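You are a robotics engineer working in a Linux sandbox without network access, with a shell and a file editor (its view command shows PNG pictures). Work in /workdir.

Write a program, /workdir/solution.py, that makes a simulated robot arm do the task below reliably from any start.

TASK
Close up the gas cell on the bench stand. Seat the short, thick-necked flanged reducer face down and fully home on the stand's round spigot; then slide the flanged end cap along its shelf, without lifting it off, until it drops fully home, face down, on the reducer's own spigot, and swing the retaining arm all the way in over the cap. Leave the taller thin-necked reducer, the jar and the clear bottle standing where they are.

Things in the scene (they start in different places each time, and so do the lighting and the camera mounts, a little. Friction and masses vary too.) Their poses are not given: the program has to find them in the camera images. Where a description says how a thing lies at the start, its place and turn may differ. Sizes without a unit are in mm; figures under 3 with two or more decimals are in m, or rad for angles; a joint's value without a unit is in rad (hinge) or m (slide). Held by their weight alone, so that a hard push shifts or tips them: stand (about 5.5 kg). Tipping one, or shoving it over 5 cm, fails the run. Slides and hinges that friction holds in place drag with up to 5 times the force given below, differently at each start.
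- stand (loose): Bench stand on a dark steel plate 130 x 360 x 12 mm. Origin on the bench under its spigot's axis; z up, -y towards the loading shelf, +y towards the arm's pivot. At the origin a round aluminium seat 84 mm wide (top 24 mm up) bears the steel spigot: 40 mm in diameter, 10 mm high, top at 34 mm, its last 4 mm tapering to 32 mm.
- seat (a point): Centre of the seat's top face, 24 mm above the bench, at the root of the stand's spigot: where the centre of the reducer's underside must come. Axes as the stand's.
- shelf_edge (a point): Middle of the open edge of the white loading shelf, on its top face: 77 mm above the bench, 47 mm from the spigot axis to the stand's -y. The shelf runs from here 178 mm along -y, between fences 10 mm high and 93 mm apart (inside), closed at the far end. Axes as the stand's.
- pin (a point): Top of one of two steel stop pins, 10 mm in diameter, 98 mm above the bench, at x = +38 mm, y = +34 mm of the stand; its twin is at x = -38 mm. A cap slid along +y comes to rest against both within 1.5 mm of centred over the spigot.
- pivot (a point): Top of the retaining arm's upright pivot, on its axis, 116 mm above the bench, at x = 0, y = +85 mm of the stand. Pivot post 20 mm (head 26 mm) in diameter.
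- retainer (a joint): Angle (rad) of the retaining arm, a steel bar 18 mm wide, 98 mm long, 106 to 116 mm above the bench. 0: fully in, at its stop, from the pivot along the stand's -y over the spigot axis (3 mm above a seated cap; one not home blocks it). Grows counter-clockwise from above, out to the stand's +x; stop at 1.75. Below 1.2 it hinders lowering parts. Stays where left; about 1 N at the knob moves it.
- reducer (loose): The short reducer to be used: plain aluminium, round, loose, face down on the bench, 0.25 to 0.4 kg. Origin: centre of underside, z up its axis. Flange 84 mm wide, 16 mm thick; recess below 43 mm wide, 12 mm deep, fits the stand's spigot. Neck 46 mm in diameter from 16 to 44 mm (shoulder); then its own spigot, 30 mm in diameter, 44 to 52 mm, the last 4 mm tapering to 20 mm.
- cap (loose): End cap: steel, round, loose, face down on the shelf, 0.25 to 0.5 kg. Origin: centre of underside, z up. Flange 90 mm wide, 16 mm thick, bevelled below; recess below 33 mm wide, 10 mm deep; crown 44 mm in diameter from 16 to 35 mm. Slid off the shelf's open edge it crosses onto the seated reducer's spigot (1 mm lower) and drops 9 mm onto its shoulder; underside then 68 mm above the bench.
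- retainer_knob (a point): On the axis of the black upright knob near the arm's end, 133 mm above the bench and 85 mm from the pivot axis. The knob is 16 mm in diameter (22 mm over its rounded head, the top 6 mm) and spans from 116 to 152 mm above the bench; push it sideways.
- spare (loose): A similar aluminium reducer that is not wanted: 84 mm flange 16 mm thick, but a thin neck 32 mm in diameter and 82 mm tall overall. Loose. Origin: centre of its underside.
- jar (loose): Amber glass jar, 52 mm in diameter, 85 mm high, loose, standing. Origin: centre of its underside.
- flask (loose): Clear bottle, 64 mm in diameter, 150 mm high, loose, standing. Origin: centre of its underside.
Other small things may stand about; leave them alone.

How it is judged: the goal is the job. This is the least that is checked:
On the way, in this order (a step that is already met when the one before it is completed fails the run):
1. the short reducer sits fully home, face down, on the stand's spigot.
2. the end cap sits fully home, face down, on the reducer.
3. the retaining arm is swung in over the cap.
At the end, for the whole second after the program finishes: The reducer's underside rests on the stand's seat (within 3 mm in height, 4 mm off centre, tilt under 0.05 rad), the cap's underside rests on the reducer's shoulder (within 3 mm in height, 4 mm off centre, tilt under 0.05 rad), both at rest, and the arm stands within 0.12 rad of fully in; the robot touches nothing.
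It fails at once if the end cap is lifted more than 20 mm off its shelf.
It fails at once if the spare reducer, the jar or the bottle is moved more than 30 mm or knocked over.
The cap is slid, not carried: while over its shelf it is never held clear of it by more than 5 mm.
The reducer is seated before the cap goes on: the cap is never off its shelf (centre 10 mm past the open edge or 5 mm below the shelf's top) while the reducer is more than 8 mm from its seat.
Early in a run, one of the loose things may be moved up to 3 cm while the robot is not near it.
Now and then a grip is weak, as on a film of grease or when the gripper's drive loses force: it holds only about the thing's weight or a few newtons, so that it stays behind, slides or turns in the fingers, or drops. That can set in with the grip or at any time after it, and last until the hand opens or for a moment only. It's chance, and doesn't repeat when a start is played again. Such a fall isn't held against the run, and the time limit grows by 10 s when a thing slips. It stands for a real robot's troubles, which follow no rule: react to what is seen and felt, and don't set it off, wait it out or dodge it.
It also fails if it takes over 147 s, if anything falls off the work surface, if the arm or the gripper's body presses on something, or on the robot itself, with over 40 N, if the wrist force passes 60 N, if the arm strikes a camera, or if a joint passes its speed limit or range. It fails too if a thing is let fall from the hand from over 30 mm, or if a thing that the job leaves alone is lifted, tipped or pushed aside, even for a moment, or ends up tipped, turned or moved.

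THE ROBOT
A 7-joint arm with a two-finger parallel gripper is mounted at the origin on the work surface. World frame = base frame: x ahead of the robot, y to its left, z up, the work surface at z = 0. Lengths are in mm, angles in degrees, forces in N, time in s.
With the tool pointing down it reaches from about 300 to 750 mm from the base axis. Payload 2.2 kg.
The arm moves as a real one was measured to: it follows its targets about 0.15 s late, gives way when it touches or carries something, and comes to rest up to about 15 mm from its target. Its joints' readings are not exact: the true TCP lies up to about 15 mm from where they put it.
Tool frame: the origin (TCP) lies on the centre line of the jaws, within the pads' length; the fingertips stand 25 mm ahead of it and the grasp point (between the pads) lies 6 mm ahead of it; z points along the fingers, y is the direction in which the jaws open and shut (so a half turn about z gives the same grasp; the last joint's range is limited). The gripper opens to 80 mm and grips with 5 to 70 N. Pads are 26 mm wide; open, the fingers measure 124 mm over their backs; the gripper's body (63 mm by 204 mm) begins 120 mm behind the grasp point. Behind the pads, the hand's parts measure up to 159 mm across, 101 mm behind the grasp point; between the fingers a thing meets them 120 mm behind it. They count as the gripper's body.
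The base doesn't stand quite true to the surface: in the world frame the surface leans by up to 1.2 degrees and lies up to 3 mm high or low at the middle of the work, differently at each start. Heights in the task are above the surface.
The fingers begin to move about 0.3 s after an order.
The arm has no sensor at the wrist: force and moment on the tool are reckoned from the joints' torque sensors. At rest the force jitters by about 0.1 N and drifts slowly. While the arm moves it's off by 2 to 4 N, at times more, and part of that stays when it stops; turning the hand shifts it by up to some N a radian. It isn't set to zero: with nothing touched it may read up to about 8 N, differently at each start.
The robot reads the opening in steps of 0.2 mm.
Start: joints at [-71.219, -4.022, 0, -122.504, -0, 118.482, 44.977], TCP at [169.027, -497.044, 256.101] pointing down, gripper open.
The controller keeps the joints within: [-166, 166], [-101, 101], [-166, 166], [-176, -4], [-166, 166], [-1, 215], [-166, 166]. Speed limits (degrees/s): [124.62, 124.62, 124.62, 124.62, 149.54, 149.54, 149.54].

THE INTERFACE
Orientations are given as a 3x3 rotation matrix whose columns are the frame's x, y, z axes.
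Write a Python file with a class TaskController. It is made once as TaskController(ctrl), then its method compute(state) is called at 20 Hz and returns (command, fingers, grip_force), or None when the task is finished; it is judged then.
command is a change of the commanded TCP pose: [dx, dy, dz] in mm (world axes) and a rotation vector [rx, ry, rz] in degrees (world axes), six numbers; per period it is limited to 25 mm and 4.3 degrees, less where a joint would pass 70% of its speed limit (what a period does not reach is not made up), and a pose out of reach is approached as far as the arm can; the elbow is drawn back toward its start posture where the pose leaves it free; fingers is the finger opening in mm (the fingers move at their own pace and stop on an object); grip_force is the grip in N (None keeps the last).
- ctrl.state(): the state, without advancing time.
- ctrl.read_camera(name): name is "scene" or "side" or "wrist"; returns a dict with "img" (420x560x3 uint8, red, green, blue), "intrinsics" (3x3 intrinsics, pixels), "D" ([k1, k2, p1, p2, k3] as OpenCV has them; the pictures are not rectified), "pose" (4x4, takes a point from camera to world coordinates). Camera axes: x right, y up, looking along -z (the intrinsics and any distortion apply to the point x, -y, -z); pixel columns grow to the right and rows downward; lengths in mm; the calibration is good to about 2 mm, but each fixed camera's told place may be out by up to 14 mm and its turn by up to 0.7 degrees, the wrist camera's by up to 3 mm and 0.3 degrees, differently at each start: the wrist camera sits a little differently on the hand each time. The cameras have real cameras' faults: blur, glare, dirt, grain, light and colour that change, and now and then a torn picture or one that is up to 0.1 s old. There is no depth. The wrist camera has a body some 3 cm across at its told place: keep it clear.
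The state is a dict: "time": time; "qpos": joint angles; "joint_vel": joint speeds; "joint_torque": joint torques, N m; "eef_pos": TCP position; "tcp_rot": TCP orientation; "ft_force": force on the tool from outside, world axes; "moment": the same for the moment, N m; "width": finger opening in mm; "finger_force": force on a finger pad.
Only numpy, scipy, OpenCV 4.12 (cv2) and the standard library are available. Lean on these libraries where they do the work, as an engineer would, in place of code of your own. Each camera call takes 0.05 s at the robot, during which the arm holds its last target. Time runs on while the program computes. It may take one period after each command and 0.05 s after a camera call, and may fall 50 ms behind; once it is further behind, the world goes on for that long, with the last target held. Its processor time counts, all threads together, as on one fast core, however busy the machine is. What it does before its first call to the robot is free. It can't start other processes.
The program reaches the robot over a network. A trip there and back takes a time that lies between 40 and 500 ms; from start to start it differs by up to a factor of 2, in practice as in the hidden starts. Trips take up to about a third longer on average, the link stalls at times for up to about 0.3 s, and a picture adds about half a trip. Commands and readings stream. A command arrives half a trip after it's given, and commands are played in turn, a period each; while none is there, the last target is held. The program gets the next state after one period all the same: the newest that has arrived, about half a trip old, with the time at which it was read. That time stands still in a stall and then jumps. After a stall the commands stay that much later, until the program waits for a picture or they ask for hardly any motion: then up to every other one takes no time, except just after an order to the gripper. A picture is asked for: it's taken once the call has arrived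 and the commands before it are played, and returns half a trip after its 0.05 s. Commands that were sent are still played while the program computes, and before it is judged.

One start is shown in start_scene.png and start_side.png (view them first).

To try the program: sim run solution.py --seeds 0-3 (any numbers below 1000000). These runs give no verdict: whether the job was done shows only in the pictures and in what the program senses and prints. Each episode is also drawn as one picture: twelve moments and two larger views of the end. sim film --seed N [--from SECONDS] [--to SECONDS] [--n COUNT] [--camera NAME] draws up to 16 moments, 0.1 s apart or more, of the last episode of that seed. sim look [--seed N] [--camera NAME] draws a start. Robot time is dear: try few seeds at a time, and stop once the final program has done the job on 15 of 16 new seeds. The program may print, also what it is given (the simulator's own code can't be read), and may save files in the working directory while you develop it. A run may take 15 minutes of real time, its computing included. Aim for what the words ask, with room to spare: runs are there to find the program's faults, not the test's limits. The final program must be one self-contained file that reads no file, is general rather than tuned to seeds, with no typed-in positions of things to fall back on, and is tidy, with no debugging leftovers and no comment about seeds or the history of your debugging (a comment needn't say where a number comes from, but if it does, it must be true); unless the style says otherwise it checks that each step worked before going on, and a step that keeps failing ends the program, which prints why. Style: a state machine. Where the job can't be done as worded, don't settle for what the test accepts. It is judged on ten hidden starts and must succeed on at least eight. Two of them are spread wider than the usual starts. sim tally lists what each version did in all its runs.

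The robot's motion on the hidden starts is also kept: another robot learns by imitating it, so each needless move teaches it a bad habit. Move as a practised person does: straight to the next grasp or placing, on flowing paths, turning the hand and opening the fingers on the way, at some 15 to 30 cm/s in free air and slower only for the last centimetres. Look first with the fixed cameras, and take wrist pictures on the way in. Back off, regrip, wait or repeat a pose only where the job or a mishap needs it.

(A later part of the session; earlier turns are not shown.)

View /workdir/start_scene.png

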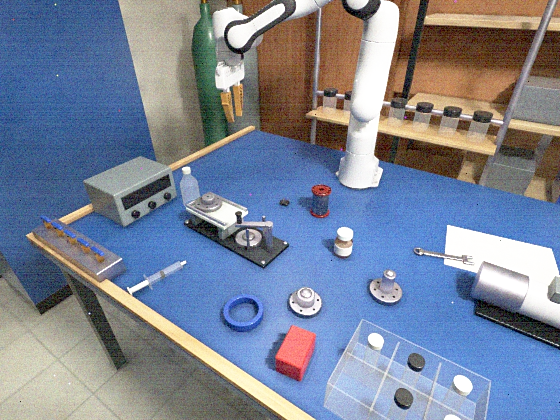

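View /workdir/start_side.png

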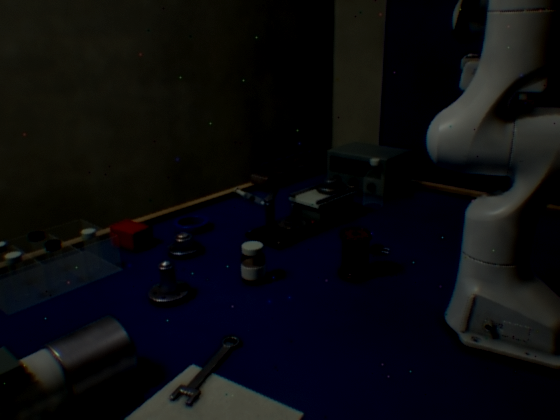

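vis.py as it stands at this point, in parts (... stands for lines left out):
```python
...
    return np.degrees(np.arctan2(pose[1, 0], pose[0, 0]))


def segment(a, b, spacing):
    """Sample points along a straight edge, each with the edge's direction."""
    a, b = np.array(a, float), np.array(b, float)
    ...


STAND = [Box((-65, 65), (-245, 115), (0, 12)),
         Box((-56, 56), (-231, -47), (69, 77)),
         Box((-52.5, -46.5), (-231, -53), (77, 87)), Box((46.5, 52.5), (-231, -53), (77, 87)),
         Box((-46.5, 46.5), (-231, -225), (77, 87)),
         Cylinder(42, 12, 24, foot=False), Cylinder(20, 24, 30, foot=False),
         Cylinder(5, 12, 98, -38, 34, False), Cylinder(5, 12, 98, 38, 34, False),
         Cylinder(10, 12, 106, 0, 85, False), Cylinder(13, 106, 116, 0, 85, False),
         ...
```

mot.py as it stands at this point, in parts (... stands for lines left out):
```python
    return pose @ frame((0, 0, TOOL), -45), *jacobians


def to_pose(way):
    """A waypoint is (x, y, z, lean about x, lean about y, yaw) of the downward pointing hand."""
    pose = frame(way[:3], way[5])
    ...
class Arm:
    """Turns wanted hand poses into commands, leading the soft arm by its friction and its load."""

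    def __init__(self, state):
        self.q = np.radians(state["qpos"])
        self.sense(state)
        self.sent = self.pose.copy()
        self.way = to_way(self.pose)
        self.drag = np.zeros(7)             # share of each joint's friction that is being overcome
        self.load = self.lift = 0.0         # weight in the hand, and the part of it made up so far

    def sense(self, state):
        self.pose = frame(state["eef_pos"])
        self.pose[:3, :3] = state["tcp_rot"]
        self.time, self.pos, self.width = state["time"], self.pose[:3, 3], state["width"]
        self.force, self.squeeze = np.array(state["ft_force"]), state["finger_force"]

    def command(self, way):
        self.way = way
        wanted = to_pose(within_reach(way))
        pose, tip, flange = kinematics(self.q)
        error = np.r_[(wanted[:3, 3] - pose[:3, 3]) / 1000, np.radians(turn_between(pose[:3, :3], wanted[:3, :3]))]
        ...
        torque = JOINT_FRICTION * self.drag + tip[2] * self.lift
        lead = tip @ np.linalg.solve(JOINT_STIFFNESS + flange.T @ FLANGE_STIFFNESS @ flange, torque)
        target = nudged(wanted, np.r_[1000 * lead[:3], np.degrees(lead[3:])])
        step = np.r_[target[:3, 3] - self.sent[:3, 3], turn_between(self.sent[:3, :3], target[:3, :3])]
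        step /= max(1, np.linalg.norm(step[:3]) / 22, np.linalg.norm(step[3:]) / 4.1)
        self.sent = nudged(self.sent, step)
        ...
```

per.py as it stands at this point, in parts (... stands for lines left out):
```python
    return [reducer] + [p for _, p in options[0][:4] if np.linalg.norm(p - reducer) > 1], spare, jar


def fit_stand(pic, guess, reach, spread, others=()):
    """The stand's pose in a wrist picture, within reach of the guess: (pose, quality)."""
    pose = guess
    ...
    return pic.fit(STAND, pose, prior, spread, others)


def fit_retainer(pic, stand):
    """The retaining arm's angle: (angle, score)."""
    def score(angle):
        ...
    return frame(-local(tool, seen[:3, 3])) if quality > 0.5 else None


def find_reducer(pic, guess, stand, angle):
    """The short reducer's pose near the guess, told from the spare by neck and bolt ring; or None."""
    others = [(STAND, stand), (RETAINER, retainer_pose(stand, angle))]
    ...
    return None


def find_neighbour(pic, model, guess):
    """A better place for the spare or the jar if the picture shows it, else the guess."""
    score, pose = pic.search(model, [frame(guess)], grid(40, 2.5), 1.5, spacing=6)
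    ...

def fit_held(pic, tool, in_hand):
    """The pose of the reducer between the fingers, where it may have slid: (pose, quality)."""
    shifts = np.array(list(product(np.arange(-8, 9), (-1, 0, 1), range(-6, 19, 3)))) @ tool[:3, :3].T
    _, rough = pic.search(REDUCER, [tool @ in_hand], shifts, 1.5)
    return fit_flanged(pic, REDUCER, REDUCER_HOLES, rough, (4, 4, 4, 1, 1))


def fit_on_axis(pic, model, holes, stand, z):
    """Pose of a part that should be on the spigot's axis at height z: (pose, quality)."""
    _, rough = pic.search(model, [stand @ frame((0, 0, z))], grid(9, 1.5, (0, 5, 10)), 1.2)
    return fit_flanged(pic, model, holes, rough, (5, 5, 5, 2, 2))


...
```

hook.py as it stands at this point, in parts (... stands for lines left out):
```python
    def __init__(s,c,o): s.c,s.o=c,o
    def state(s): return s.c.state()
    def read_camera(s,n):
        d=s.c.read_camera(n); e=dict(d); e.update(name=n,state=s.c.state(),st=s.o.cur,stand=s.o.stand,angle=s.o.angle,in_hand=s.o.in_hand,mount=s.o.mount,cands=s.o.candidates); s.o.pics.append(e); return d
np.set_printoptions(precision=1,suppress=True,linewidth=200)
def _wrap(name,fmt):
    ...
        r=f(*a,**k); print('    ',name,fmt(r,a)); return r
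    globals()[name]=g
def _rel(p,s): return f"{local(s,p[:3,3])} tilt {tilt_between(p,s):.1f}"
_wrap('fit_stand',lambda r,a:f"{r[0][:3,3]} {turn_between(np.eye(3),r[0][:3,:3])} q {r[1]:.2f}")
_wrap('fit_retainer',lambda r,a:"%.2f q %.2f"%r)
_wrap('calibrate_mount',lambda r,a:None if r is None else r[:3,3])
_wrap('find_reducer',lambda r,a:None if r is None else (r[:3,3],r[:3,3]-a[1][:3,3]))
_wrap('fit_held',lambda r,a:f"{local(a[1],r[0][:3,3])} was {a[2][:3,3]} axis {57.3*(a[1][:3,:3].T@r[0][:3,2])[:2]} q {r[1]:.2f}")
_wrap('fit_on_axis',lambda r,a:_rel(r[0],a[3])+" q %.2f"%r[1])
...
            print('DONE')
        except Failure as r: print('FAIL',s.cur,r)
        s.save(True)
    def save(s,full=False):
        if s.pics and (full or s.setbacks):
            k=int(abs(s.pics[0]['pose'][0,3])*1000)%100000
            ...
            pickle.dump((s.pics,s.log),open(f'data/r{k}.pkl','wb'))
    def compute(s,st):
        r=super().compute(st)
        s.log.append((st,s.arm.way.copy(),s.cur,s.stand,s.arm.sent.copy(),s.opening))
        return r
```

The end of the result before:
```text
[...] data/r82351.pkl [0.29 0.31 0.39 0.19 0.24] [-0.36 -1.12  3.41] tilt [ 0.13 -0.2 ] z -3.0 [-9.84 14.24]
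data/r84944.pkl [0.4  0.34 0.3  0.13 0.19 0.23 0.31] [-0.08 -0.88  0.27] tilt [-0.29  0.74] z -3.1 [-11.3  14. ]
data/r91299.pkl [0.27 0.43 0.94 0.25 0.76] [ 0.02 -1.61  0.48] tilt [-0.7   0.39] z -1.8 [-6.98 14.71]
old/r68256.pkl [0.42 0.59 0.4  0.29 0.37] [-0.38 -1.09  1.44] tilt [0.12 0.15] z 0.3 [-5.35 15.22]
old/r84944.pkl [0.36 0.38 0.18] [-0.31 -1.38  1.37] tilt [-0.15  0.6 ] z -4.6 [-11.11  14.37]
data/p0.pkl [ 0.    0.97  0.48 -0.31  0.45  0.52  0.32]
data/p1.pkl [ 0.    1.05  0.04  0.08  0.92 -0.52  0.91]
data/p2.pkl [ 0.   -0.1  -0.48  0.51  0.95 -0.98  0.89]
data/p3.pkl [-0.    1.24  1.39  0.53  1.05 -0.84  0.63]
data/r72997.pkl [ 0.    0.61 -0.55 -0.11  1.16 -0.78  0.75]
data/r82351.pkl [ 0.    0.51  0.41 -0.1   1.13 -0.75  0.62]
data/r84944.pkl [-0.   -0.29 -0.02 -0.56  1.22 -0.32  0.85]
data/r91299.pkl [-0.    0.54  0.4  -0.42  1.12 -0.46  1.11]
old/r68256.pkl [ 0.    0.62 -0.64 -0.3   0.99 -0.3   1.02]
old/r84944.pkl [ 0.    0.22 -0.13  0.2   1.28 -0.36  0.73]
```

```bash
cd /workdir; cat > t6.py <<'E'
from dbg import *
from solution import *
from t5 import getpic
runs={r[0]:r for r in pickle.load(open('cal.pkl','rb'))}
ims=[]
for f,idx in (('data/r72997.pkl',(2,6)),('data/r84944.pkl',(8,)),('data/r82351.pkl',(5,))):
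    p,l=pickle.load(open(f,'rb'))
    for i in idx:
        d=p[i];pic,tool=getpic(d,runs[f][1]);T,q=fit_stand(pic,runs[f][2],8,(6,6,4,.4,.4,2))
        print(d['st'],q,T[:3,3])
        ims.append(draw(pic,[(STAND,T)],3.4)[:,660:1360])
sheet(ims,4)
E
python3 t6.py
```

View /workdir/m.png

```text
inspect_stand 0.6933780908584595 [526.98   6.63   2.45]
check_reducer 0.4949389696121216 [522.62   8.61   2.01]
find_cap 0.43749168515205383 [639.7   63.62   2.32]
check_reducer 0.49351343512535095 [605.95 -12.5    3.18]
```

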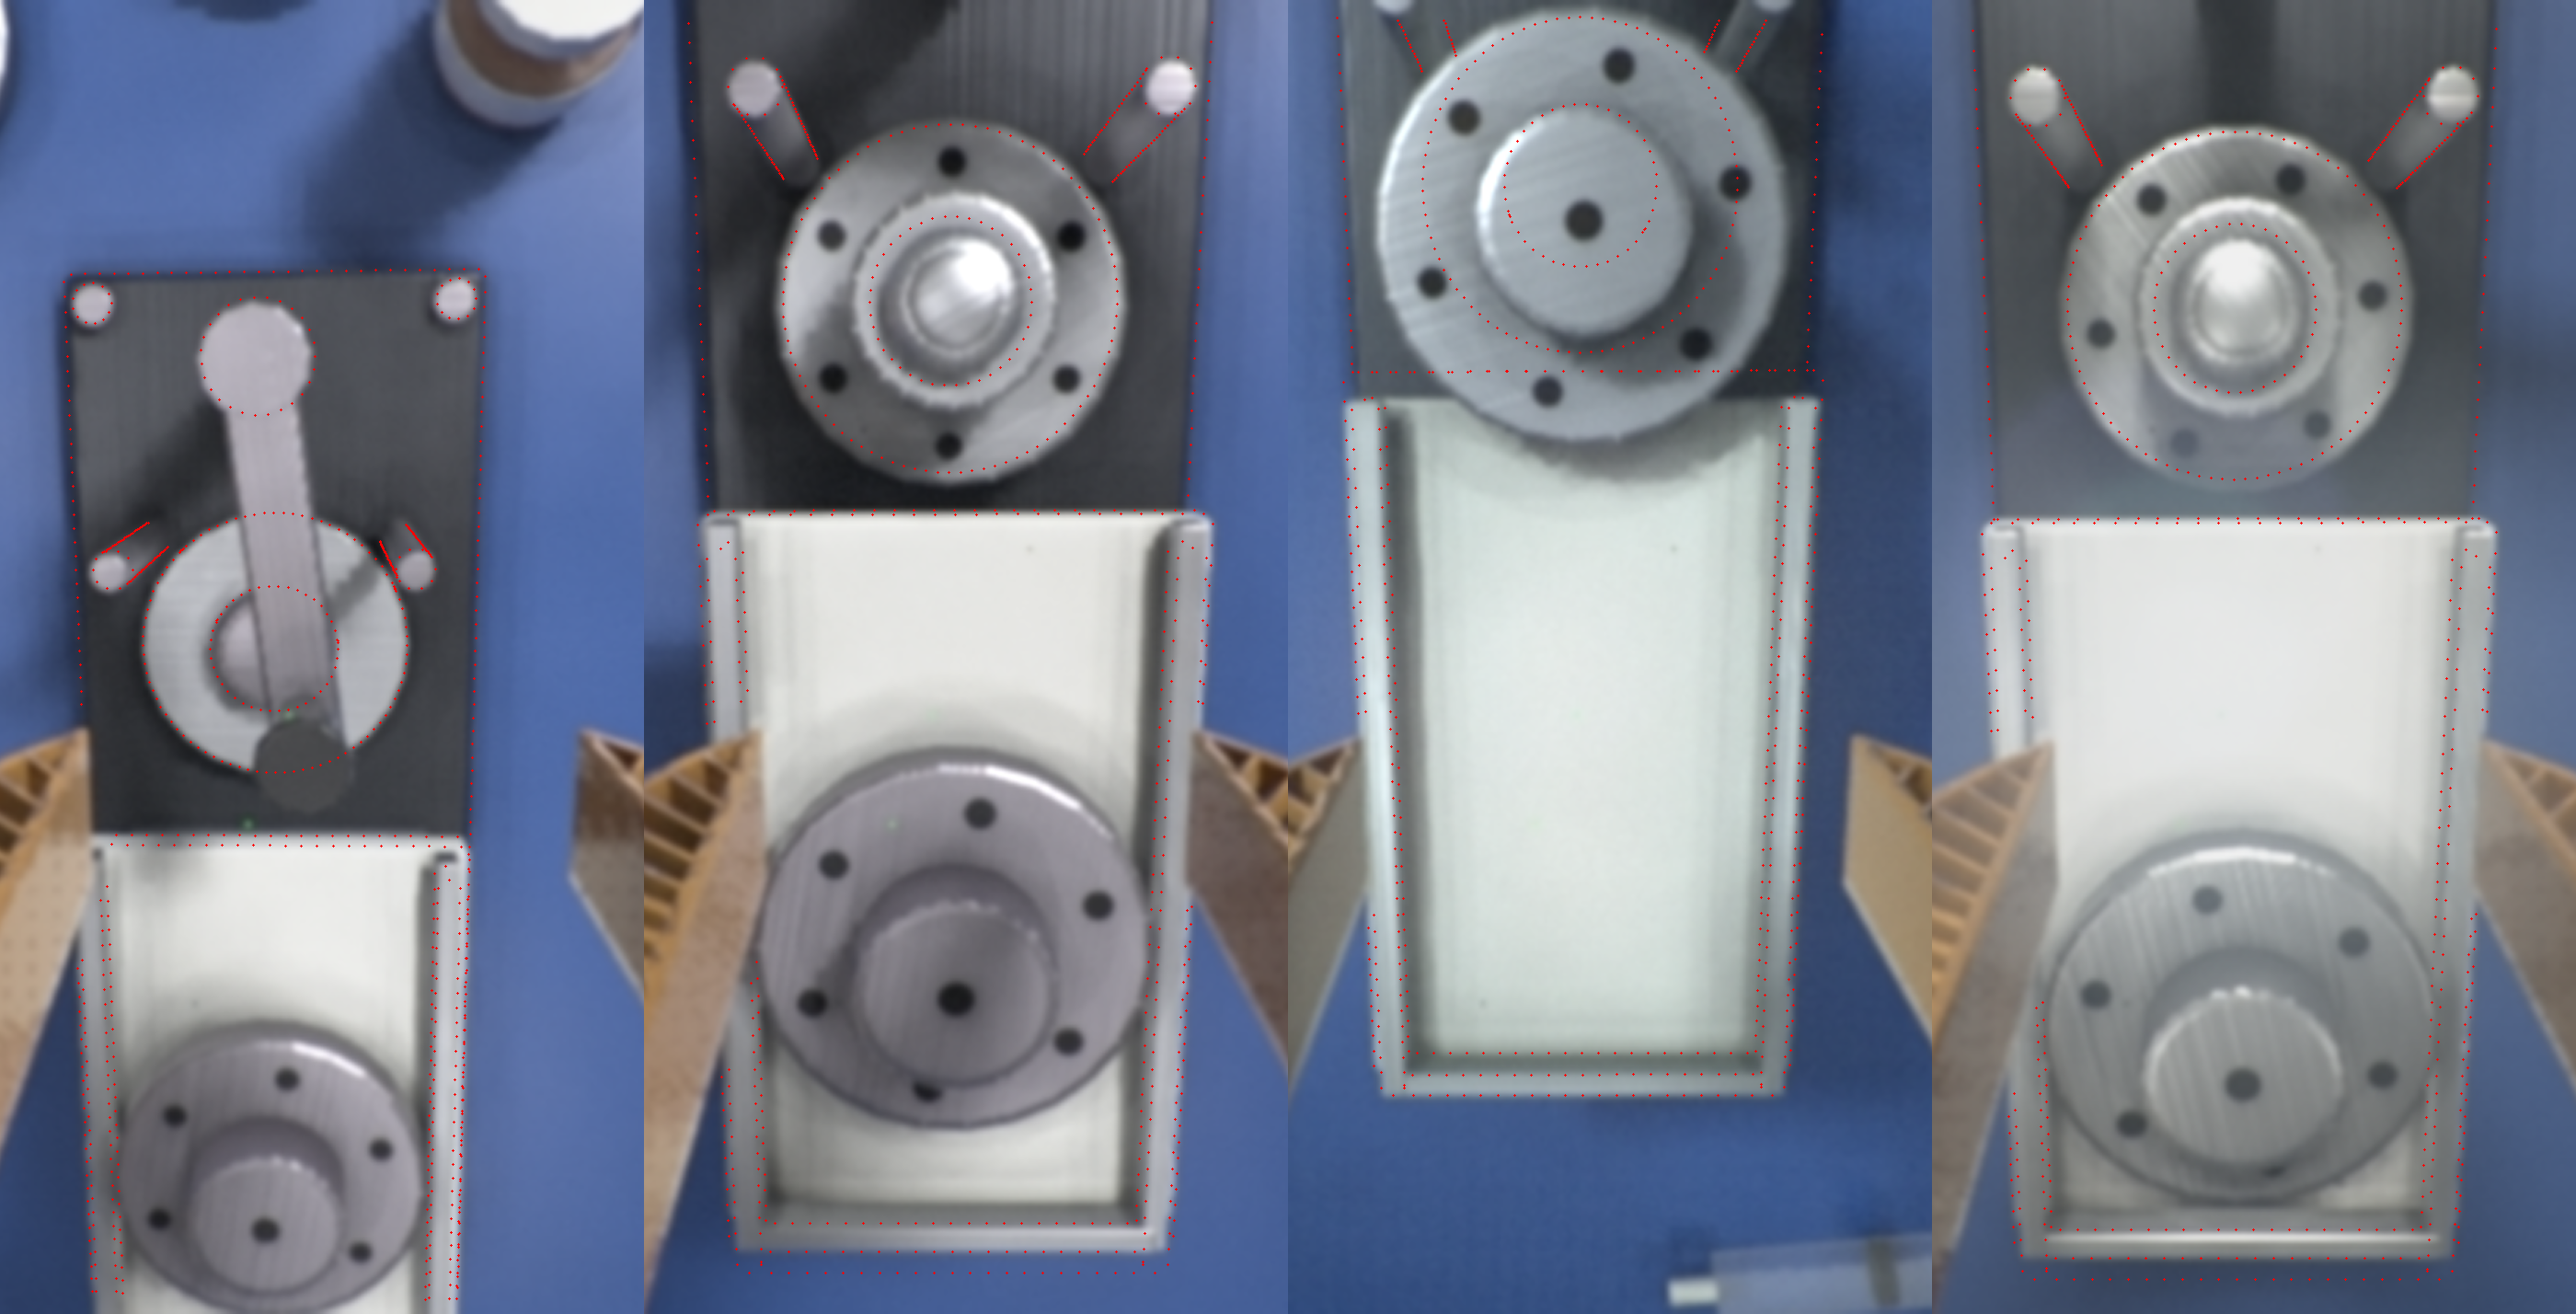

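```bash
cd /workdir; python3 - <<'E'
s=open('vis.py').read()
a=s.index("         Box((-56, 56)");b=s.index("         Cylinder(42, 12, 24")
s=s[:a]+'''         Box((-55.5, 55.5), (-225, -47), (69, 77)),
         Box((-52.5, -46.5), (-225, -49), (77, 87)), Box((46.5, 52.5), (-225, -49), (77, 87)),
         Box((-46.5, 46.5), (-225, -219), (77, 87)),
'''+s[b:]
s=s.replace("\n\nSTAND = [","\n\n# The parts, each in its own frame. Sizes that the task doesn't give were measured in pictures.\nSTAND = [")
open('vis.py','w').write(s)

s=open('mot.py').read()
s=s.replace("DOWN = np","""# True joint angles less their readings, calibrated from wrist pictures of the stand.
JOINT_OFFSETS = np.radians([0.0, 0.52, 0.47, -0.03, 1.17, -0.61, 0.71])
DOWN = np""")
a=s.index("def to_pose")
s=s[:a]+'''def correction(readings):
    """The transform that takes poses as the robot tells them to true ones, at these readings."""
    return kinematics(readings + JOINT_OFFSETS)[0] @ np.linalg.inv(kinematics(readings)[0])


'''+s[a:]
a=s.index("    def __init__(self, state)");b=s.index("    def command")
s=s[:a]+'''    def __init__(self, state):
        self.sense(state)
        self.q = np.radians(state["qpos"]) + JOINT_OFFSETS
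        self.sent = np.linalg.inv(self.to_true) @ self.pose
        self.way = to_way(self.pose)
        self.drag = np.zeros(7)             # share of each joint's friction that is being overcome
        self.load = self.lift = 0.0         # weight in the hand, and the part of it made up so far

    def sense(self, state):
        told = frame(state["eef_pos"])
        told[:3, :3] = state["tcp_rot"]
        self.to_true = correction(np.radians(state["qpos"]))
        self.pose = self.to_true @ told
        self.time, self.pos, self.width = state["time"], self.pose[:3, 3], state["width"]
        self.force, self.squeeze = np.array(state["ft_force"]), state["finger_force"]

'''+s[b:]
s=s.replace("        step = np.r_[target","        target = np.linalg.inv(correction(self.q - JOINT_OFFSETS)) @ target\n        step = np.r_[target")
open('mot.py','w').write(s)

s=open('per.py').read()
a=s.index("def fit_stand");b=s.index("def fit_retainer")
s=s[:a]+'''def seek_stand(pic, guess, reach, others=()):
    """The stand's pose in a wrist picture, within reach of a rough guess: (pose, quality)."""
    turned = [guess @ frame(yaw=d) for d in (-7.5, -5, -2.5, 0, 2.5, 5, 7.5)]
    _, pose = pic.search(STAND, turned, grid(reach, 4, (-8, 8)), 3.0, others, 8)
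    _, pose = pic.search(STAND, [pose], grid(8, 2, (-6, 0, 6)), 1.5, others, 8)
    return pic.fit(STAND, pose, pose, (10, 10, 10, 1, 1, 3), others)


'''+s[b:]
a=s.index("def find_reducer");b=s.index("def find_neighbour")
s=s[:a]+'''def seek_reducer(pic, guess, others, fallen):
    """The short reducer's pose near the guess, told from the spare by neck and bolt ring; or None.

    One that has fallen may lie askew, or up on the stand.
    """
    shifts = grid(130, 3.5, (0, 25, 50, 77) if fallen else (0,))
    leans = [np.r_[0, 0, 0, lean[:2], 0] for lean in grid(20 if fallen else 0, 10)]
    near, spread = (grid(6, 2, (-10, -5, 0, 5, 10)), (6, 6, 6, 5, 5)) if fallen else (grid(4, 1), (6, 6, 3, 0.5, 0.5))
    scores = pic.scores(pic.outline(REDUCER, guess, spacing=7), guess, shifts, 1.8)
    found = []
    for _, shift in peaks(shifts, scores, 4 if fallen else 3, 45):
        _, rough = pic.search(REDUCER, [nudged(frame(shift) @ guess, lean) for lean in leans], near, 1.2)
        pose, quality = fit_flanged(pic, REDUCER, REDUCER_HOLES, rough, spread, others)
        short, tall = (max(pic.scores(pic.outline(model[1:] + holes, pose, others), pose, grid(1, 1), 1.0))
                       for model, holes in ((REDUCER, REDUCER_HOLES), (SPARE, SPARE_HOLES)))
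        if quality > 0.4 and short > max(tall + 0.08, 0.2):
            found.append((short, pose))
    return max(found, key=lambda f: f[0])[1] if found else None


'''+s[b:]
s=s.replace("def find_neighbour","def seek_neighbour")
s=s.replace('''    _, rough = pic.search(model, [stand @ frame((0, 0, z))], grid(9, 1.5, (0, 5, 10)), 1.2)
    return fit_flanged(pic, model, holes, rough, (5, 5, 5, 2, 2))''','''    fits = []
    for rise in (0, 7):
        _, rough = pic.search(model, [stand @ frame((0, 0, z + rise))], grid(9, 1.5), 1.2)
        fits.append(fit_flanged(pic, model, holes, rough, (5, 5, 5, 5, 5)))
    return max(fits, key=lambda fit: fit[1])''')
s=s.replace('''    _, rough = pic.search(REDUCER, [tool @ in_hand], shifts, 1.5)
    return fit_flanged(pic, REDUCER, REDUCER_HOLES, rough, (4, 4, 4, 1, 1))''','''    _, rough = pic.search(REDUCER, [tool @ in_hand], shifts, 1.5)
    pose, quality = fit_flanged(pic, REDUCER, REDUCER_HOLES, rough, (4, 4, 4, 1, 1))
    if quality > 0.5:
        return pose, quality
    swung = [tool @ nudged(in_hand, np.r_[0, 0, 0, 0, angle, 0]) for angle in range(-20, 21, 5)]
    _, rough = pic.search(REDUCER, swung, shifts, 1.5)
    return max((pose, quality), fit_flanged(pic, REDUCER, REDUCER_HOLES, rough, (4, 4, 4, 4, 4)),
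               key=lambda fit: fit[1])''')
s=s.replace("(-1, 0, 1), range(-6, 19, 3)","(-1, 0, 1), range(-6, 22, 3)").replace("np.arange(-8, 9)","range(-12, 13)")
open('per.py','w').write(s)
s=open('vis.py').read()
s=s.replace("def segment(",'''def tilt_between(a, b):
    return np.degrees(np.arccos(np.clip(a[:3, 2] @ b[:3, 2], -1, 1)))


def distance_to_segment(point, a, b):
    u = np.clip((point - a) @ (b - a) / ((b - a) @ (b - a) + 1e-9), 0, 1)
    return np.linalg.norm(a + u * (b - a) - point)


def segment(''')
open('vis.py','w').write(s)
s=open('hook.py').read()
s=s.replace("_wrap('fit_stand'","_wrap('seek_stand'").replace("_wrap('find_reducer'","_wrap('seek_reducer'")
s=s.replace("    def save(s",'''    def update_stand(s,pic,others=()):
        old=s.stand; r=super().update_stand(pic,others); print('     stand moved',local(old,s.stand[:3,3]),turn_between(old[:3,:3],s.stand[:3,:3]),r); return r
    def save(s''').replace("s.log.append((st,","st=dict(st,eef_pos=s.arm.pos,tcp_rot=s.arm.pose[:3,:3]); s.log.append((st,").replace("state=s.c.state(),","state=s.c.state(),true=correction(np.radians(s.c.state()['qpos'])),")
open('hook.py','w').write(s)
E
cat > task.py <<'E'


# ---------------------------------------------------------------- the job

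FAST, BRISK, SLOW = 260.0, 170.0, 55.0      # mm/s
SEAT_Z, SHELF_Z, CAP_HOME_Z = 24.0, 77.0, 68.0
CLEAR_Z = 200.0             # TCP height at which the fingertips pass over everything
OVER_CAP_Z = 165.0          # ... over the cap
GRASP_Z = 48.0              # TCP above the reducer's underside: fingertips 7 mm over its flange
CROWN_Z = 124.0             # TCP height at the cap's crown: fingertips 6 mm over its flange
KNOB_Z = 155.0              # TCP height with the knob between the fingers
HOVER_Z = 120.0             # the carried reducer's underside, just over pins and pivot
OPEN, GRASP_OPENING, KNOB_OPENING, SHUT = 80.0, 68.0, 40.0, 26.0
HELD_WIDTHS = (33.0, 49.0)  # openings read with the neck or the crown pressed into the soft pads
GRIP_FORCE, REDUCER_WEIGHT = 45.0, 3.2
KNOB_PLAY = (KNOB_OPENING - 22) / 2 / KNOB_RADIUS       # the hand leads the knob by this angle
ARM_OUT, ARM_CLEAR, ARM_IN = 1.55, 1.28, 0.06
GOOD_FIT = 0.35             # least share of a fitted outline that has to lie on edges
GOOD_SCORE = 0.25           # least score of a search
TRIES = 5


class Failure(Exception):
    pass


def hand_clearance(tcp, yaw, obstacles):
    """Least gap between the open hand and upright cylinders given as (centre, radius, top)."""
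    gaps = []
    for centre, radius, top in obstacles:
        height = top - (tcp[2] - TIP) + 8
        if height > 0:
            if height < 115:
                half = (14, GRASP_OPENING / 2 + 6 + 0.41 * height)
            else:
                half = (32, 80 if height < 139 else 102)
            beyond = np.abs(local(frame(tcp, yaw), centre)[:2]) - half
            gaps.append(np.linalg.norm(np.maximum(beyond, 0)) + min(beyond.max(), 0) - radius)
    return min(gaps, default=np.inf)


def usable_yaw(pos, yaw):
    """The nearest hand yaw at pos that keeps the last joint well inside its range."""
    bearing = np.degrees(np.arctan2(pos[1], pos[0]))
    return np.clip(yaw, bearing - 100, min(bearing + 190, 215))


class TaskController:
    def __init__(self, ctrl):
        self.ctrl = ctrl
        self.arm = None
        self.opening = OPEN
        self.mount = None               # correction of the wrist camera's told place, tool frame
        self.stand = self.angle = None  # the stand's pose and the retainer's angle
        self.reducer = self.cap = None  # their poses, as last seen
        self.in_hand = None             # the reducer's pose in the tool frame
        self.candidates = []            # places at which to look for the reducer, the best first
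        self.spare = self.jar = None    # their places
        self.handled = False            # the reducer has been in the hand
        self.exit = ()                  # legs with which the next move has to start
        self.setbacks = Counter()
        self.machine = self.run()

    def compute(self, state):
        self.arm = self.arm or Arm(state)
        self.arm.sense(state)
        command = next(self.machine, None)
        return None if command is None else (command, self.opening, GRIP_FORCE)

    def run(self):
        state = self.survey
        try:
            while state:
                state = yield from state()
            print("Done: the reducer is seated, the cap is home and the retaining arm is in.")
        except Failure as reason:
            print(f"Stopped in {state.__name__}: {reason}.")

    def setback(self, what):
        """Note that a step didn't work, and give up once that has happened too often."""
        self.setbacks[what] += 1
        if self.setbacks[what] >= TRIES:
            raise Failure(f"{what}, {TRIES} times")
        print(f"Trying again: {what}.")
        return self.setbacks[what]

    # ---- moving

    def move(self, *legs, blend=0.6, stop=None):
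        """Flow along any pending exit legs and then these; brake as soon as stop() holds."""
        legs, self.exit = (*self.exit, *legs), ()
        for way in flowing_path(self.arm.way, legs, blend):
            if stop and stop():
                step = way - self.arm.way
                for share in (0.7, 0.4, 0.15):
                    yield self.arm.command(self.arm.way + share * step)
                return
            yield self.arm.command(way)

    def hold(self, seconds, until=None):
        for _ in range(round(seconds / PERIOD)):
            if until and until():
                return
            yield self.arm.command(self.arm.way)

    def come_to_rest(self, arrived):
        """Hold until the late readings show that the hand has arrived, or has stopped short."""
        seen, start = deque(maxlen=4), self.arm.time

        def done():
            if not seen or self.arm.time > seen[-1][0]:
                seen.append((self.arm.time, self.arm.pos))
            still = len(seen) == 4 and np.linalg.norm(seen[0][1] - seen[-1][1]) < 0.5
            return arrived() or (still and self.arm.time > start + 1.0)

        yield from self.hold(2.0, done)

    def above(self, z):
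        """Waypoint straight over the present one, at height z in the stand's frame at least."""
        rise = max(z - local(self.stand, self.arm.way[:3])[2], 0)
        return self.arm.way + np.r_[rise * self.stand[:3, 2], 0, 0, 0]

    def close_hand(self):
        """Close the fingers, until they are felt to squeeze or are seen to be shut."""
        self.opening = SHUT
        yield from self.hold(2.0, lambda: self.arm.width < HELD_WIDTHS[0]
                             or (self.holding() and self.arm.squeeze > 0.1 * GRIP_FORCE))

    def holding(self):
        return HELD_WIDTHS[0] < self.arm.width < HELD_WIDTHS[1]

    def open_hand(self, rise_to):
        """Stop pressing and open the fingers; the next move then starts by rising to a height."""
        self.opening, self.arm.load = GRASP_OPENING, 0.0
        if self.holding() and np.linalg.norm(self.arm.pos - self.arm.way[:3]) < 20:
            yield from self.move((np.r_[self.arm.pos, self.arm.way[3:]], BRISK), blend=0.25)
        yield from self.hold(1.5, lambda: self.arm.width > HELD_WIDTHS[1] or self.arm.squeeze < 1)
        self.exit = [(self.above(rise_to), BRISK)]

    # ---- looking

    def look(self):
        """A wrist picture with the fingers masked out, and the tool's pose when it was taken."""
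        yield from self.hold(0.2)
        shot = self.ctrl.read_camera("wrist")
        self.arm.sense(self.ctrl.state())
        shot = dict(shot, pose=self.arm.to_true @ shot["pose"])
        tool, fingers = shot["pose"] @ np.linalg.inv(WRIST_CAMERA), Fingers(self.arm.width)
        if self.mount is None and self.opening >= GRASP_OPENING:
            self.mount = calibrate_mount(shot, tool, fingers)
        pic = Picture(shot)
        pic.place(tool @ (np.eye(4) if self.mount is None else self.mount) @ WRIST_CAMERA)
        fingers.mask(pic, tool)
        return pic, tool

    def fixed_pictures(self):
        return [Picture(self.ctrl.read_camera(name)) for name in ("scene", "side")]

    def retainer(self):
        return RETAINER, retainer_pose(self.stand, self.angle)

    def update_stand(self, pic, others=()):
        """Fit the stand afresh. True if it is seen about where it was; if not, look again."""
        others, before = [self.retainer(), *others], self.stand
        pose, quality = pic.fit(STAND, before, before, (3, 3, 3, 0.3, 0.3, 1), others)
        if quality < 0.5:
            pose, quality = max((pose, quality + 0.03), seek_stand(pic, before, 45, others), key=lambda fit: fit[1])
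        if quality > GOOD_FIT:
            self.stand = pose
            if np.linalg.norm(pose[:2, 3] - before[:2, 3]) < 5:
                return True
        self.setback("the stand isn't seen where it was")
        return False

    # ---- states: the stand

    def survey(self):
        """Rough places of everything, from the fixed cameras."""
        yield from self.hold(PERIOD)
        pics = self.fixed_pictures()
        for pic in pics:
            score, self.stand = survey_stand(pic)
            if score > GOOD_SCORE:
                self.candidates, self.spare, self.jar = survey_loose(*pics, self.stand)
                return self.inspect_stand
        self.setback("the fixed cameras don't show the stand")
        return self.survey

    def inspect_stand(self):
        """The stand's exact pose and the retainer's angle, on the way to the reducer."""
        self.opening = OPEN
        yield from self.move((hand_in(self.stand, (10, 0, 235)), FAST), blend=0.8)
        pic, _ = yield from self.look()
        pose, quality = seek_stand(pic, self.stand, 80)
        self.angle, score = fit_retainer(pic, pose)
        if quality > GOOD_FIT:
            self.stand = pose
            if score > GOOD_SCORE:
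                return self.find_reducer if self.angle > ARM_CLEAR else self.swing_out
        if self.setback("the wrist camera doesn't show the stand and its arm") == 2:
            return self.survey
        return self.inspect_stand

    # ---- states: the retaining arm

    def knob_way(self, angle, z=KNOB_Z):
        """Hand pose that straddles the knob, the jaws roughly along its path."""
        way = hand_in(self.stand, local(self.stand, knob_at(self.stand, angle, z)), 98 + 0.55 * np.degrees(angle))
        way[5] = usable_yaw(way, way[5])
        return way

    def hand_angle(self):
        x, y, _ = local(self.stand, self.arm.pos) - PIVOT
        return np.arctan2(x, -y)

    def swing(self, goal, slack):
        """Come down around the knob and push it to within slack of the angle goal; True if it got there."""
        self.opening = KNOB_OPENING
        sense = np.sign(goal - self.angle)
        end = goal + sense * (KNOB_PLAY + 0.07)

        def shortfall():
            return sense * (goal - self.hand_angle()) + KNOB_PLAY

        def reached():
            return shortfall() < slack and local(self.stand, self.arm.pos)[2] < KNOB_Z + 10

        arc = [(self.knob_way(a), 120 if abs(a - end) > 0.25 else 70) for a in np.linspace(self.angle, end, 13)[1:]]
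        yield from self.move((self.knob_way(self.angle, CLEAR_Z + 3), BRISK), (self.knob_way(self.angle), 100), *arc,
                             blend=0.5)
        yield from self.come_to_rest(reached)
        if not reached() and shortfall() < slack + 0.1:     # a stiff hinge holds the soft arm back
            yield from self.move((self.knob_way(end + sense * 0.05), SLOW), blend=0.3)
            yield from self.come_to_rest(reached)
        self.angle = goal if reached() else goal - sense * shortfall()
        free = self.angle + sense * KNOB_PLAY / 2
        self.exit = [(self.knob_way(free), 100), (self.knob_way(free, CLEAR_Z + 5), BRISK)]
        return reached()

    def swing_out(self):
        """Swing the retaining arm out of the way."""
        done = yield from self.swing(ARM_OUT, 0.2)
        if not done:
            self.setback("the retaining arm didn't swing out")
        if self.cap is not None:
            return self.check_cap
        return self.find_reducer if done else self.inspect_stand

    def swing_in(self):
        """Swing the retaining arm in to its stop."""
        yield from self.swing(0.0, 0.025)
        return self.check_arm

    def check_arm(self):
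        """With the hand clear: is the retaining arm in? If not, is the cap in its way?"""
        yield from self.move((self.knob_way(self.angle + KNOB_PLAY / -2, CLEAR_Z + 5), BRISK), blend=0.5)
        pic, _ = yield from self.look()
        if not self.update_stand(pic, [(CAP, self.cap)]):
            return self.check_arm
        angle, score = fit_retainer(pic, self.stand)
        if score < GOOD_SCORE:
            self.setback("the retaining arm can't be made out")
            return self.check_arm
        self.angle = angle
        if angle < ARM_IN:
            return None
        self.setback("the retaining arm isn't fully in")
        cap, _ = fit_on_axis(pic, CAP, CAP_HOLES, self.stand, CAP_HOME_Z)
        return self.swing_in if angle < 0.15 or is_home(cap, self.stand, CAP_HOME_Z) else self.swing_out

    # ---- states: the reducer

    def grasp_yaw(self, place):
        """The hand's yaw at the reducer: as it will be at the seat, unless something is in the way."""
        obstacles = [(self.spare, 16, 82), (self.jar, 26, 85), (knob_at(self.stand, self.angle), 11, 152)]
        obstacles += [(apply(self.retainer()[1], (0, -d, 0)), 13, 116) for d in (0, 30, 60, 90)]
        obstacles += [(apply(self.stand, (x, 34, 0)), 5, 98) for x in (-38, 38)]
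        obstacles += [(apply(self.stand, (x, y, 0)), 12, 87) for x in (-45, 0, 45) for y in range(-215, -50, 20)]
        tcp, best = place + (0, 0, GRASP_Z - self.stand[2, 3]), heading(self.stand) + 90
        return max(usable_yaw(place, best + np.arange(-90, 91, 5)),
                   key=lambda yaw: min(hand_clearance(tcp, yaw, obstacles), 28) - 0.1 * abs(yaw - best))

    def find_reducer(self):
        """Fly in over the reducer's likely place; make sure it is the short one and fix its pose."""
        self.opening = GRASP_OPENING
        guess = self.stand @ frame((*local(self.stand, self.candidates[0])[:2], 0))
        place = guess[:3, 3]
        yield from self.move((hand_in(frame(place, self.grasp_yaw(place)), (-40, 0, CLEAR_Z + 5), 0), FAST))
        pic, _ = yield from self.look()
        others = [(STAND, self.stand), self.retainer()]
        self.reducer = seek_reducer(pic, guess, others, self.handled)
        if self.reducer is None:
            misses = self.setback("the short reducer isn't seen standing where it was expected")
            if misses > 1 or self.handled:
                fresh = survey_loose(*self.fixed_pictures(), self.stand)[0]
                self.candidates = [p for p in fresh if np.linalg.norm(p[:2] - place[:2]) > 50] or fresh
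            return self.find_reducer
        if not self.handled:
            shift = self.reducer[:3, 3] - place
            self.spare = seek_neighbour(pic, SPARE, self.spare + shift)
            self.jar = seek_neighbour(pic, JAR, self.jar + shift)
        self.candidates = [self.reducer[:3, 3]]
        return self.check_reducer if is_home(self.reducer, self.stand, SEAT_Z) else self.grasp_reducer

    def grasp_reducer(self):
        """Take the reducer by its neck."""
        yaw = self.grasp_yaw(self.reducer[:3, 3]) - heading(self.reducer)
        over, near, at = (hand_in(self.reducer, (0, 0, GRASP_Z + rise), yaw) for rise in (100, 18, 0))
        if np.linalg.norm(self.reducer[:2, 3] - knob_at(self.stand, self.angle)[:2]) < 130:
            over[2] = max(over[2], self.stand[2, 3] + CLEAR_Z)
        yield from self.move((over, FAST), (near, 200), (at, SLOW), blend=0.5)
        self.handled = True
        return self.grip_reducer

    def grip_reducer(self):
        yield from self.close_hand()
        if not self.holding():
            return (yield from self.let_go("the fingers didn't close on the reducer's neck"))
        self.in_hand = np.linalg.inv(self.arm.pose) @ self.reducer
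        self.in_hand[1, 3] = 0          # the jaws have centred it
        self.arm.load = REDUCER_WEIGHT
        return self.carry_reducer

    def let_go(self, why):
        """Open the hand, to look for the reducer again."""
        self.setback(why)
        yield from self.open_hand(CLEAR_Z)
        return self.find_reducer

    def seat_way(self, z, x=0.0, y=0.0):
        """Hand pose that puts the held reducer's underside at (x, y, z) of the stand, square to it."""
        spin = heading(to_pose(np.r_[0, 0, 0, 0, 0, 90]) @ self.in_hand)
        return to_way(self.stand @ frame((x, y, z), spin) @ np.linalg.inv(self.in_hand))

    def held_at(self):
        """Where the held reducer's underside is, in the stand's frame."""
        return local(self.stand, apply(self.arm.pose, self.in_hand[:3, 3]))

    def carry_reducer(self):
        """Lift the reducer over whatever lies on the way and bring it over the seat."""
        gap = distance_to_segment(knob_at(self.stand, self.angle)[:2], self.reducer[:2, 3], self.stand[:2, 3])
        height = 175 if gap < 80 else 142
        start, held, squeezes = self.arm.way, deque([self.arm.pos], 5), [self.arm.squeeze]

        def weak_at_lift_off():
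            return self.arm.squeeze < min(0.55 * GRIP_FORCE, max(squeezes)) and self.arm.way[2] - start[2] < 12

        def trouble():
            squeezes.append(self.arm.squeeze)
            if self.holding():
                held.append(self.arm.pos)
            return not self.holding() or weak_at_lift_off()

        yield from self.move((self.above(height + GRASP_Z), 200), (self.seat_way(height), FAST),
                             (self.seat_way(HOVER_Z), 110), stop=trouble)
        if not self.holding():
            self.candidates = [held[0]]
            return (yield from self.let_go("the reducer slipped out of the hand"))
        if np.linalg.norm(self.arm.way - self.seat_way(HOVER_Z)) > 1:
            self.setback("the grip on the reducer went weak")
            self.arm.load = 0.0
            yield from self.move((start, SLOW), blend=0.3)
            self.opening = GRASP_OPENING
            yield from self.hold(2.0, lambda: self.arm.width > HELD_WIDTHS[1])
            return self.grip_reducer
        return self.aim_reducer

    def aim_reducer(self):
        """See the reducer in the hand and the stop pins in one picture."""
        if np.linalg.norm(self.arm.way - self.seat_way(HOVER_Z)) > 3:
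            yield from self.move((self.seat_way(HOVER_Z), 90))
        pic, tool = yield from self.look()
        if not self.holding():
            self.candidates = [self.arm.pos]
            return (yield from self.let_go("the reducer slipped out of the hand"))
        held, quality = fit_held(pic, tool, self.in_hand)
        if quality < GOOD_FIT:
            self.setback("the reducer in the hand can't be made out")
            return self.aim_reducer
        self.in_hand = np.linalg.inv(tool) @ held
        if not self.update_stand(pic, [(REDUCER, held)]):
            return self.aim_reducer
        angle, score = fit_retainer(pic, self.stand)
        if score > GOOD_SCORE:
            self.angle = angle
        if self.angle < 1.0:
            raise Failure("the retaining arm is back in the reducer's way")
        return self.seat_reducer

    def seat_reducer(self):
        """Lower the reducer between pins and shelf, and press it lightly onto its seat."""
        rest = self.arm.force[2]

        def blocked():
            return self.arm.force[2] - rest > 14 or not self.holding()

        def home():
            return self.held_at()[2] < SEAT_Z + 3

        yield from self.move((self.seat_way(HOVER_Z - 10), 40), (self.seat_way(SEAT_Z - 4), SLOW), blend=0.4,
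                             stop=blocked)
        yield from self.come_to_rest(lambda: home() or blocked())
        if self.holding() and not home() and self.held_at()[2] < SEAT_Z + 14:
            ring = np.radians(np.arange(0, 361, 45))        # it rides on the spigot: feel around
            yield from self.move(*[(self.seat_way(SEAT_Z - 1, 6 * np.cos(t), 6 * np.sin(t)), 18) for t in ring],
                                 (self.seat_way(SEAT_Z - 4), 18), blend=0.3, stop=home)
            yield from self.come_to_rest(home)
        if self.holding() and not home():
            self.setback("the reducer didn't go home")
            return self.aim_reducer
        yield from self.open_hand(OVER_CAP_Z)
        return self.check_reducer

    def check_reducer(self):
        """On the way to the cap: is the reducer home, and where is the cap?"""
        yield from self.move((hand_in(self.stand, (0, -85, 175)), BRISK))
        pic, _ = yield from self.look()
        if not self.update_stand(pic, [(REDUCER, self.stand @ frame((0, 0, SEAT_Z)))]):
            return self.check_reducer
        self.reducer, quality = fit_on_axis(pic, REDUCER, REDUCER_HOLES, self.stand, SEAT_Z)
        if quality < GOOD_FIT or not is_home(self.reducer, self.stand, SEAT_Z):
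            self.candidates = [self.stand[:3, 3]]
            return (yield from self.let_go("the reducer isn't home on the stand"))
        self.cap, quality = fit_on_shelf(pic, self.stand)
        return self.grasp_cap if quality > GOOD_FIT else self.find_cap

    # ---- states: the cap

    def find_cap(self):
        """Look for the cap along the whole shelf."""
        self.opening = OPEN
        yield from self.move((hand_in(self.stand, (0, -90, 220)), BRISK))
        pic, _ = yield from self.look()
        self.cap, quality = fit_on_shelf(pic, self.stand)
        if quality > GOOD_FIT:
            return self.grasp_cap
        self.setback("the cap can't be made out on its shelf")
        return self.check_cap

    def grasp_cap(self):
        """Take the cap by its crown."""
        self.opening = GRASP_OPENING
        x, y, _ = local(self.stand, self.cap[:3, 3])
        over, near, at = (hand_in(self.stand, (x, y, z)) for z in (OVER_CAP_Z, CROWN_Z + 14, CROWN_Z))
        yield from self.move((over, 200), (near, BRISK), (at, SLOW), blend=0.5)
        yield from self.close_hand()
        if self.holding():
            return self.slide_cap
        self.setback("the fingers didn't close on the cap's crown")
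        yield from self.open_hand(OVER_CAP_Z)
        return self.find_cap

    def slide_cap(self):
        """Slide the cap on its own weight up to the stop pins, and let it sink home."""
        _, start, level = local(self.stand, self.arm.pos)
        drop, top = SHELF_Z - CAP_HOME_Z, level

        def at(y, sink):
            return hand_in(self.stand, (0, y, level - sink))

        def lost():
            return not self.holding()

        def sunk():
            nonlocal top
            height = local(self.stand, self.arm.pos)[2]
            top = max(top, height)
            return height < top - drop + 2.5

        for lead in (6, 10):            # the soft arm trails its target by the cap's friction
            yield from self.move((at(max(start, -25), 0), 130), (at(lead, 0.5), 45), (at(lead - 1, 3), 10),
                                 (at(2, drop + 2), 30), blend=0.5, stop=lambda: lost() or sunk())
            yield from self.come_to_rest(lambda: lost() or sunk())
            if lost() or sunk():
                break
            start = 2
        slipped = lost()
        yield from self.open_hand(OVER_CAP_Z)
        if slipped:
            self.setback("the cap slipped out of the hand")
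            return self.find_cap
        return self.check_cap

    def check_cap(self):
        """On the way to the knob: is the cap home, and where is the retaining arm?"""
        yield from self.move((hand_in(self.stand, (10, 0, CLEAR_Z + 5)), BRISK), blend=0.5)
        pic, _ = yield from self.look()
        if not self.update_stand(pic, [(CAP, self.stand @ frame((0, 0, CAP_HOME_Z)))]):
            return self.check_cap
        self.cap, quality = fit_on_axis(pic, CAP, CAP_HOLES, self.stand, CAP_HOME_Z)
        if quality > GOOD_FIT and is_home(self.cap, self.stand, CAP_HOME_Z):
            angle, score = fit_retainer(pic, self.stand)
            if score > GOOD_SCORE:
                self.angle = angle
            return self.swing_in
        self.setback("the cap isn't home on the reducer")
        self.cap, quality = max((self.cap, quality), fit_on_shelf(pic, self.stand), key=lambda fit: fit[1])
        return self.grasp_cap if quality > GOOD_FIT else self.find_cap
E
sed -i 's|self.angle + KNOB_PLAY / -2|self.angle - KNOB_PLAY / 2|' task.py
sh mk.sh; cat > t7.py <<'E'
from dbg import *
from solution import *
from t5 import getpic
runs={r[0]:r for r in pickle.load(open('cal.pkl','rb'))}
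for f in ('old/r84944.pkl','old/r68256.pkl','data/r84944.pkl','data/r82351.pkl','data/r91299.pkl'):
    p,l=pickle.load(open(f,'rb'))
    for i,d in enumerate(p[:-1]):
        if d['st']=='check_cap':
            pic,tool=getpic(d,runs[f][1]);S=p[i+1]['stand'];S,qs=pic.fit(STAND,S,S,(3,3,3,.3,.3,1),[(CAP,S@frame((0,0,68)))]);T,q=fit_on_axis(pic,CAP,CAP_HOLES,S,68);print(f,local(S,T[:3,3]),'%.1f %.2f %.2f'%(tilt_between(T,S),q,qs),is_home(T,S,68))
E
python3 t7.py
```

```text
old/r84944.pkl [-2.7  -4.27 69.77] 1.8 0.46 0.62 False
old/r84944.pkl [-3.11 -3.16 75.89] 4.9 0.51 0.61 False
old/r84944.pkl [-2.08 -2.86 73.36] 2.7 0.46 0.59 False
old/r68256.pkl [-0.03 -0.24 68.25] 0.7 0.86 0.61 True
data/r84944.pkl [ -0.45 -12.82  75.91] 0.8 0.77 0.61 False
data/r84944.pkl [ -0.76 -11.37  74.76] 1.0 0.79 0.62 False
data/r84944.pkl [-1.34 -1.49 65.82] 0.2 0.81 0.62 True
data/r82351.pkl [-1.29 -3.16 65.84] 1.4 0.69 0.61 True
data/r91299.pkl [-1.49 -1.69 68.38] 0.5 0.75 0.64 True
```

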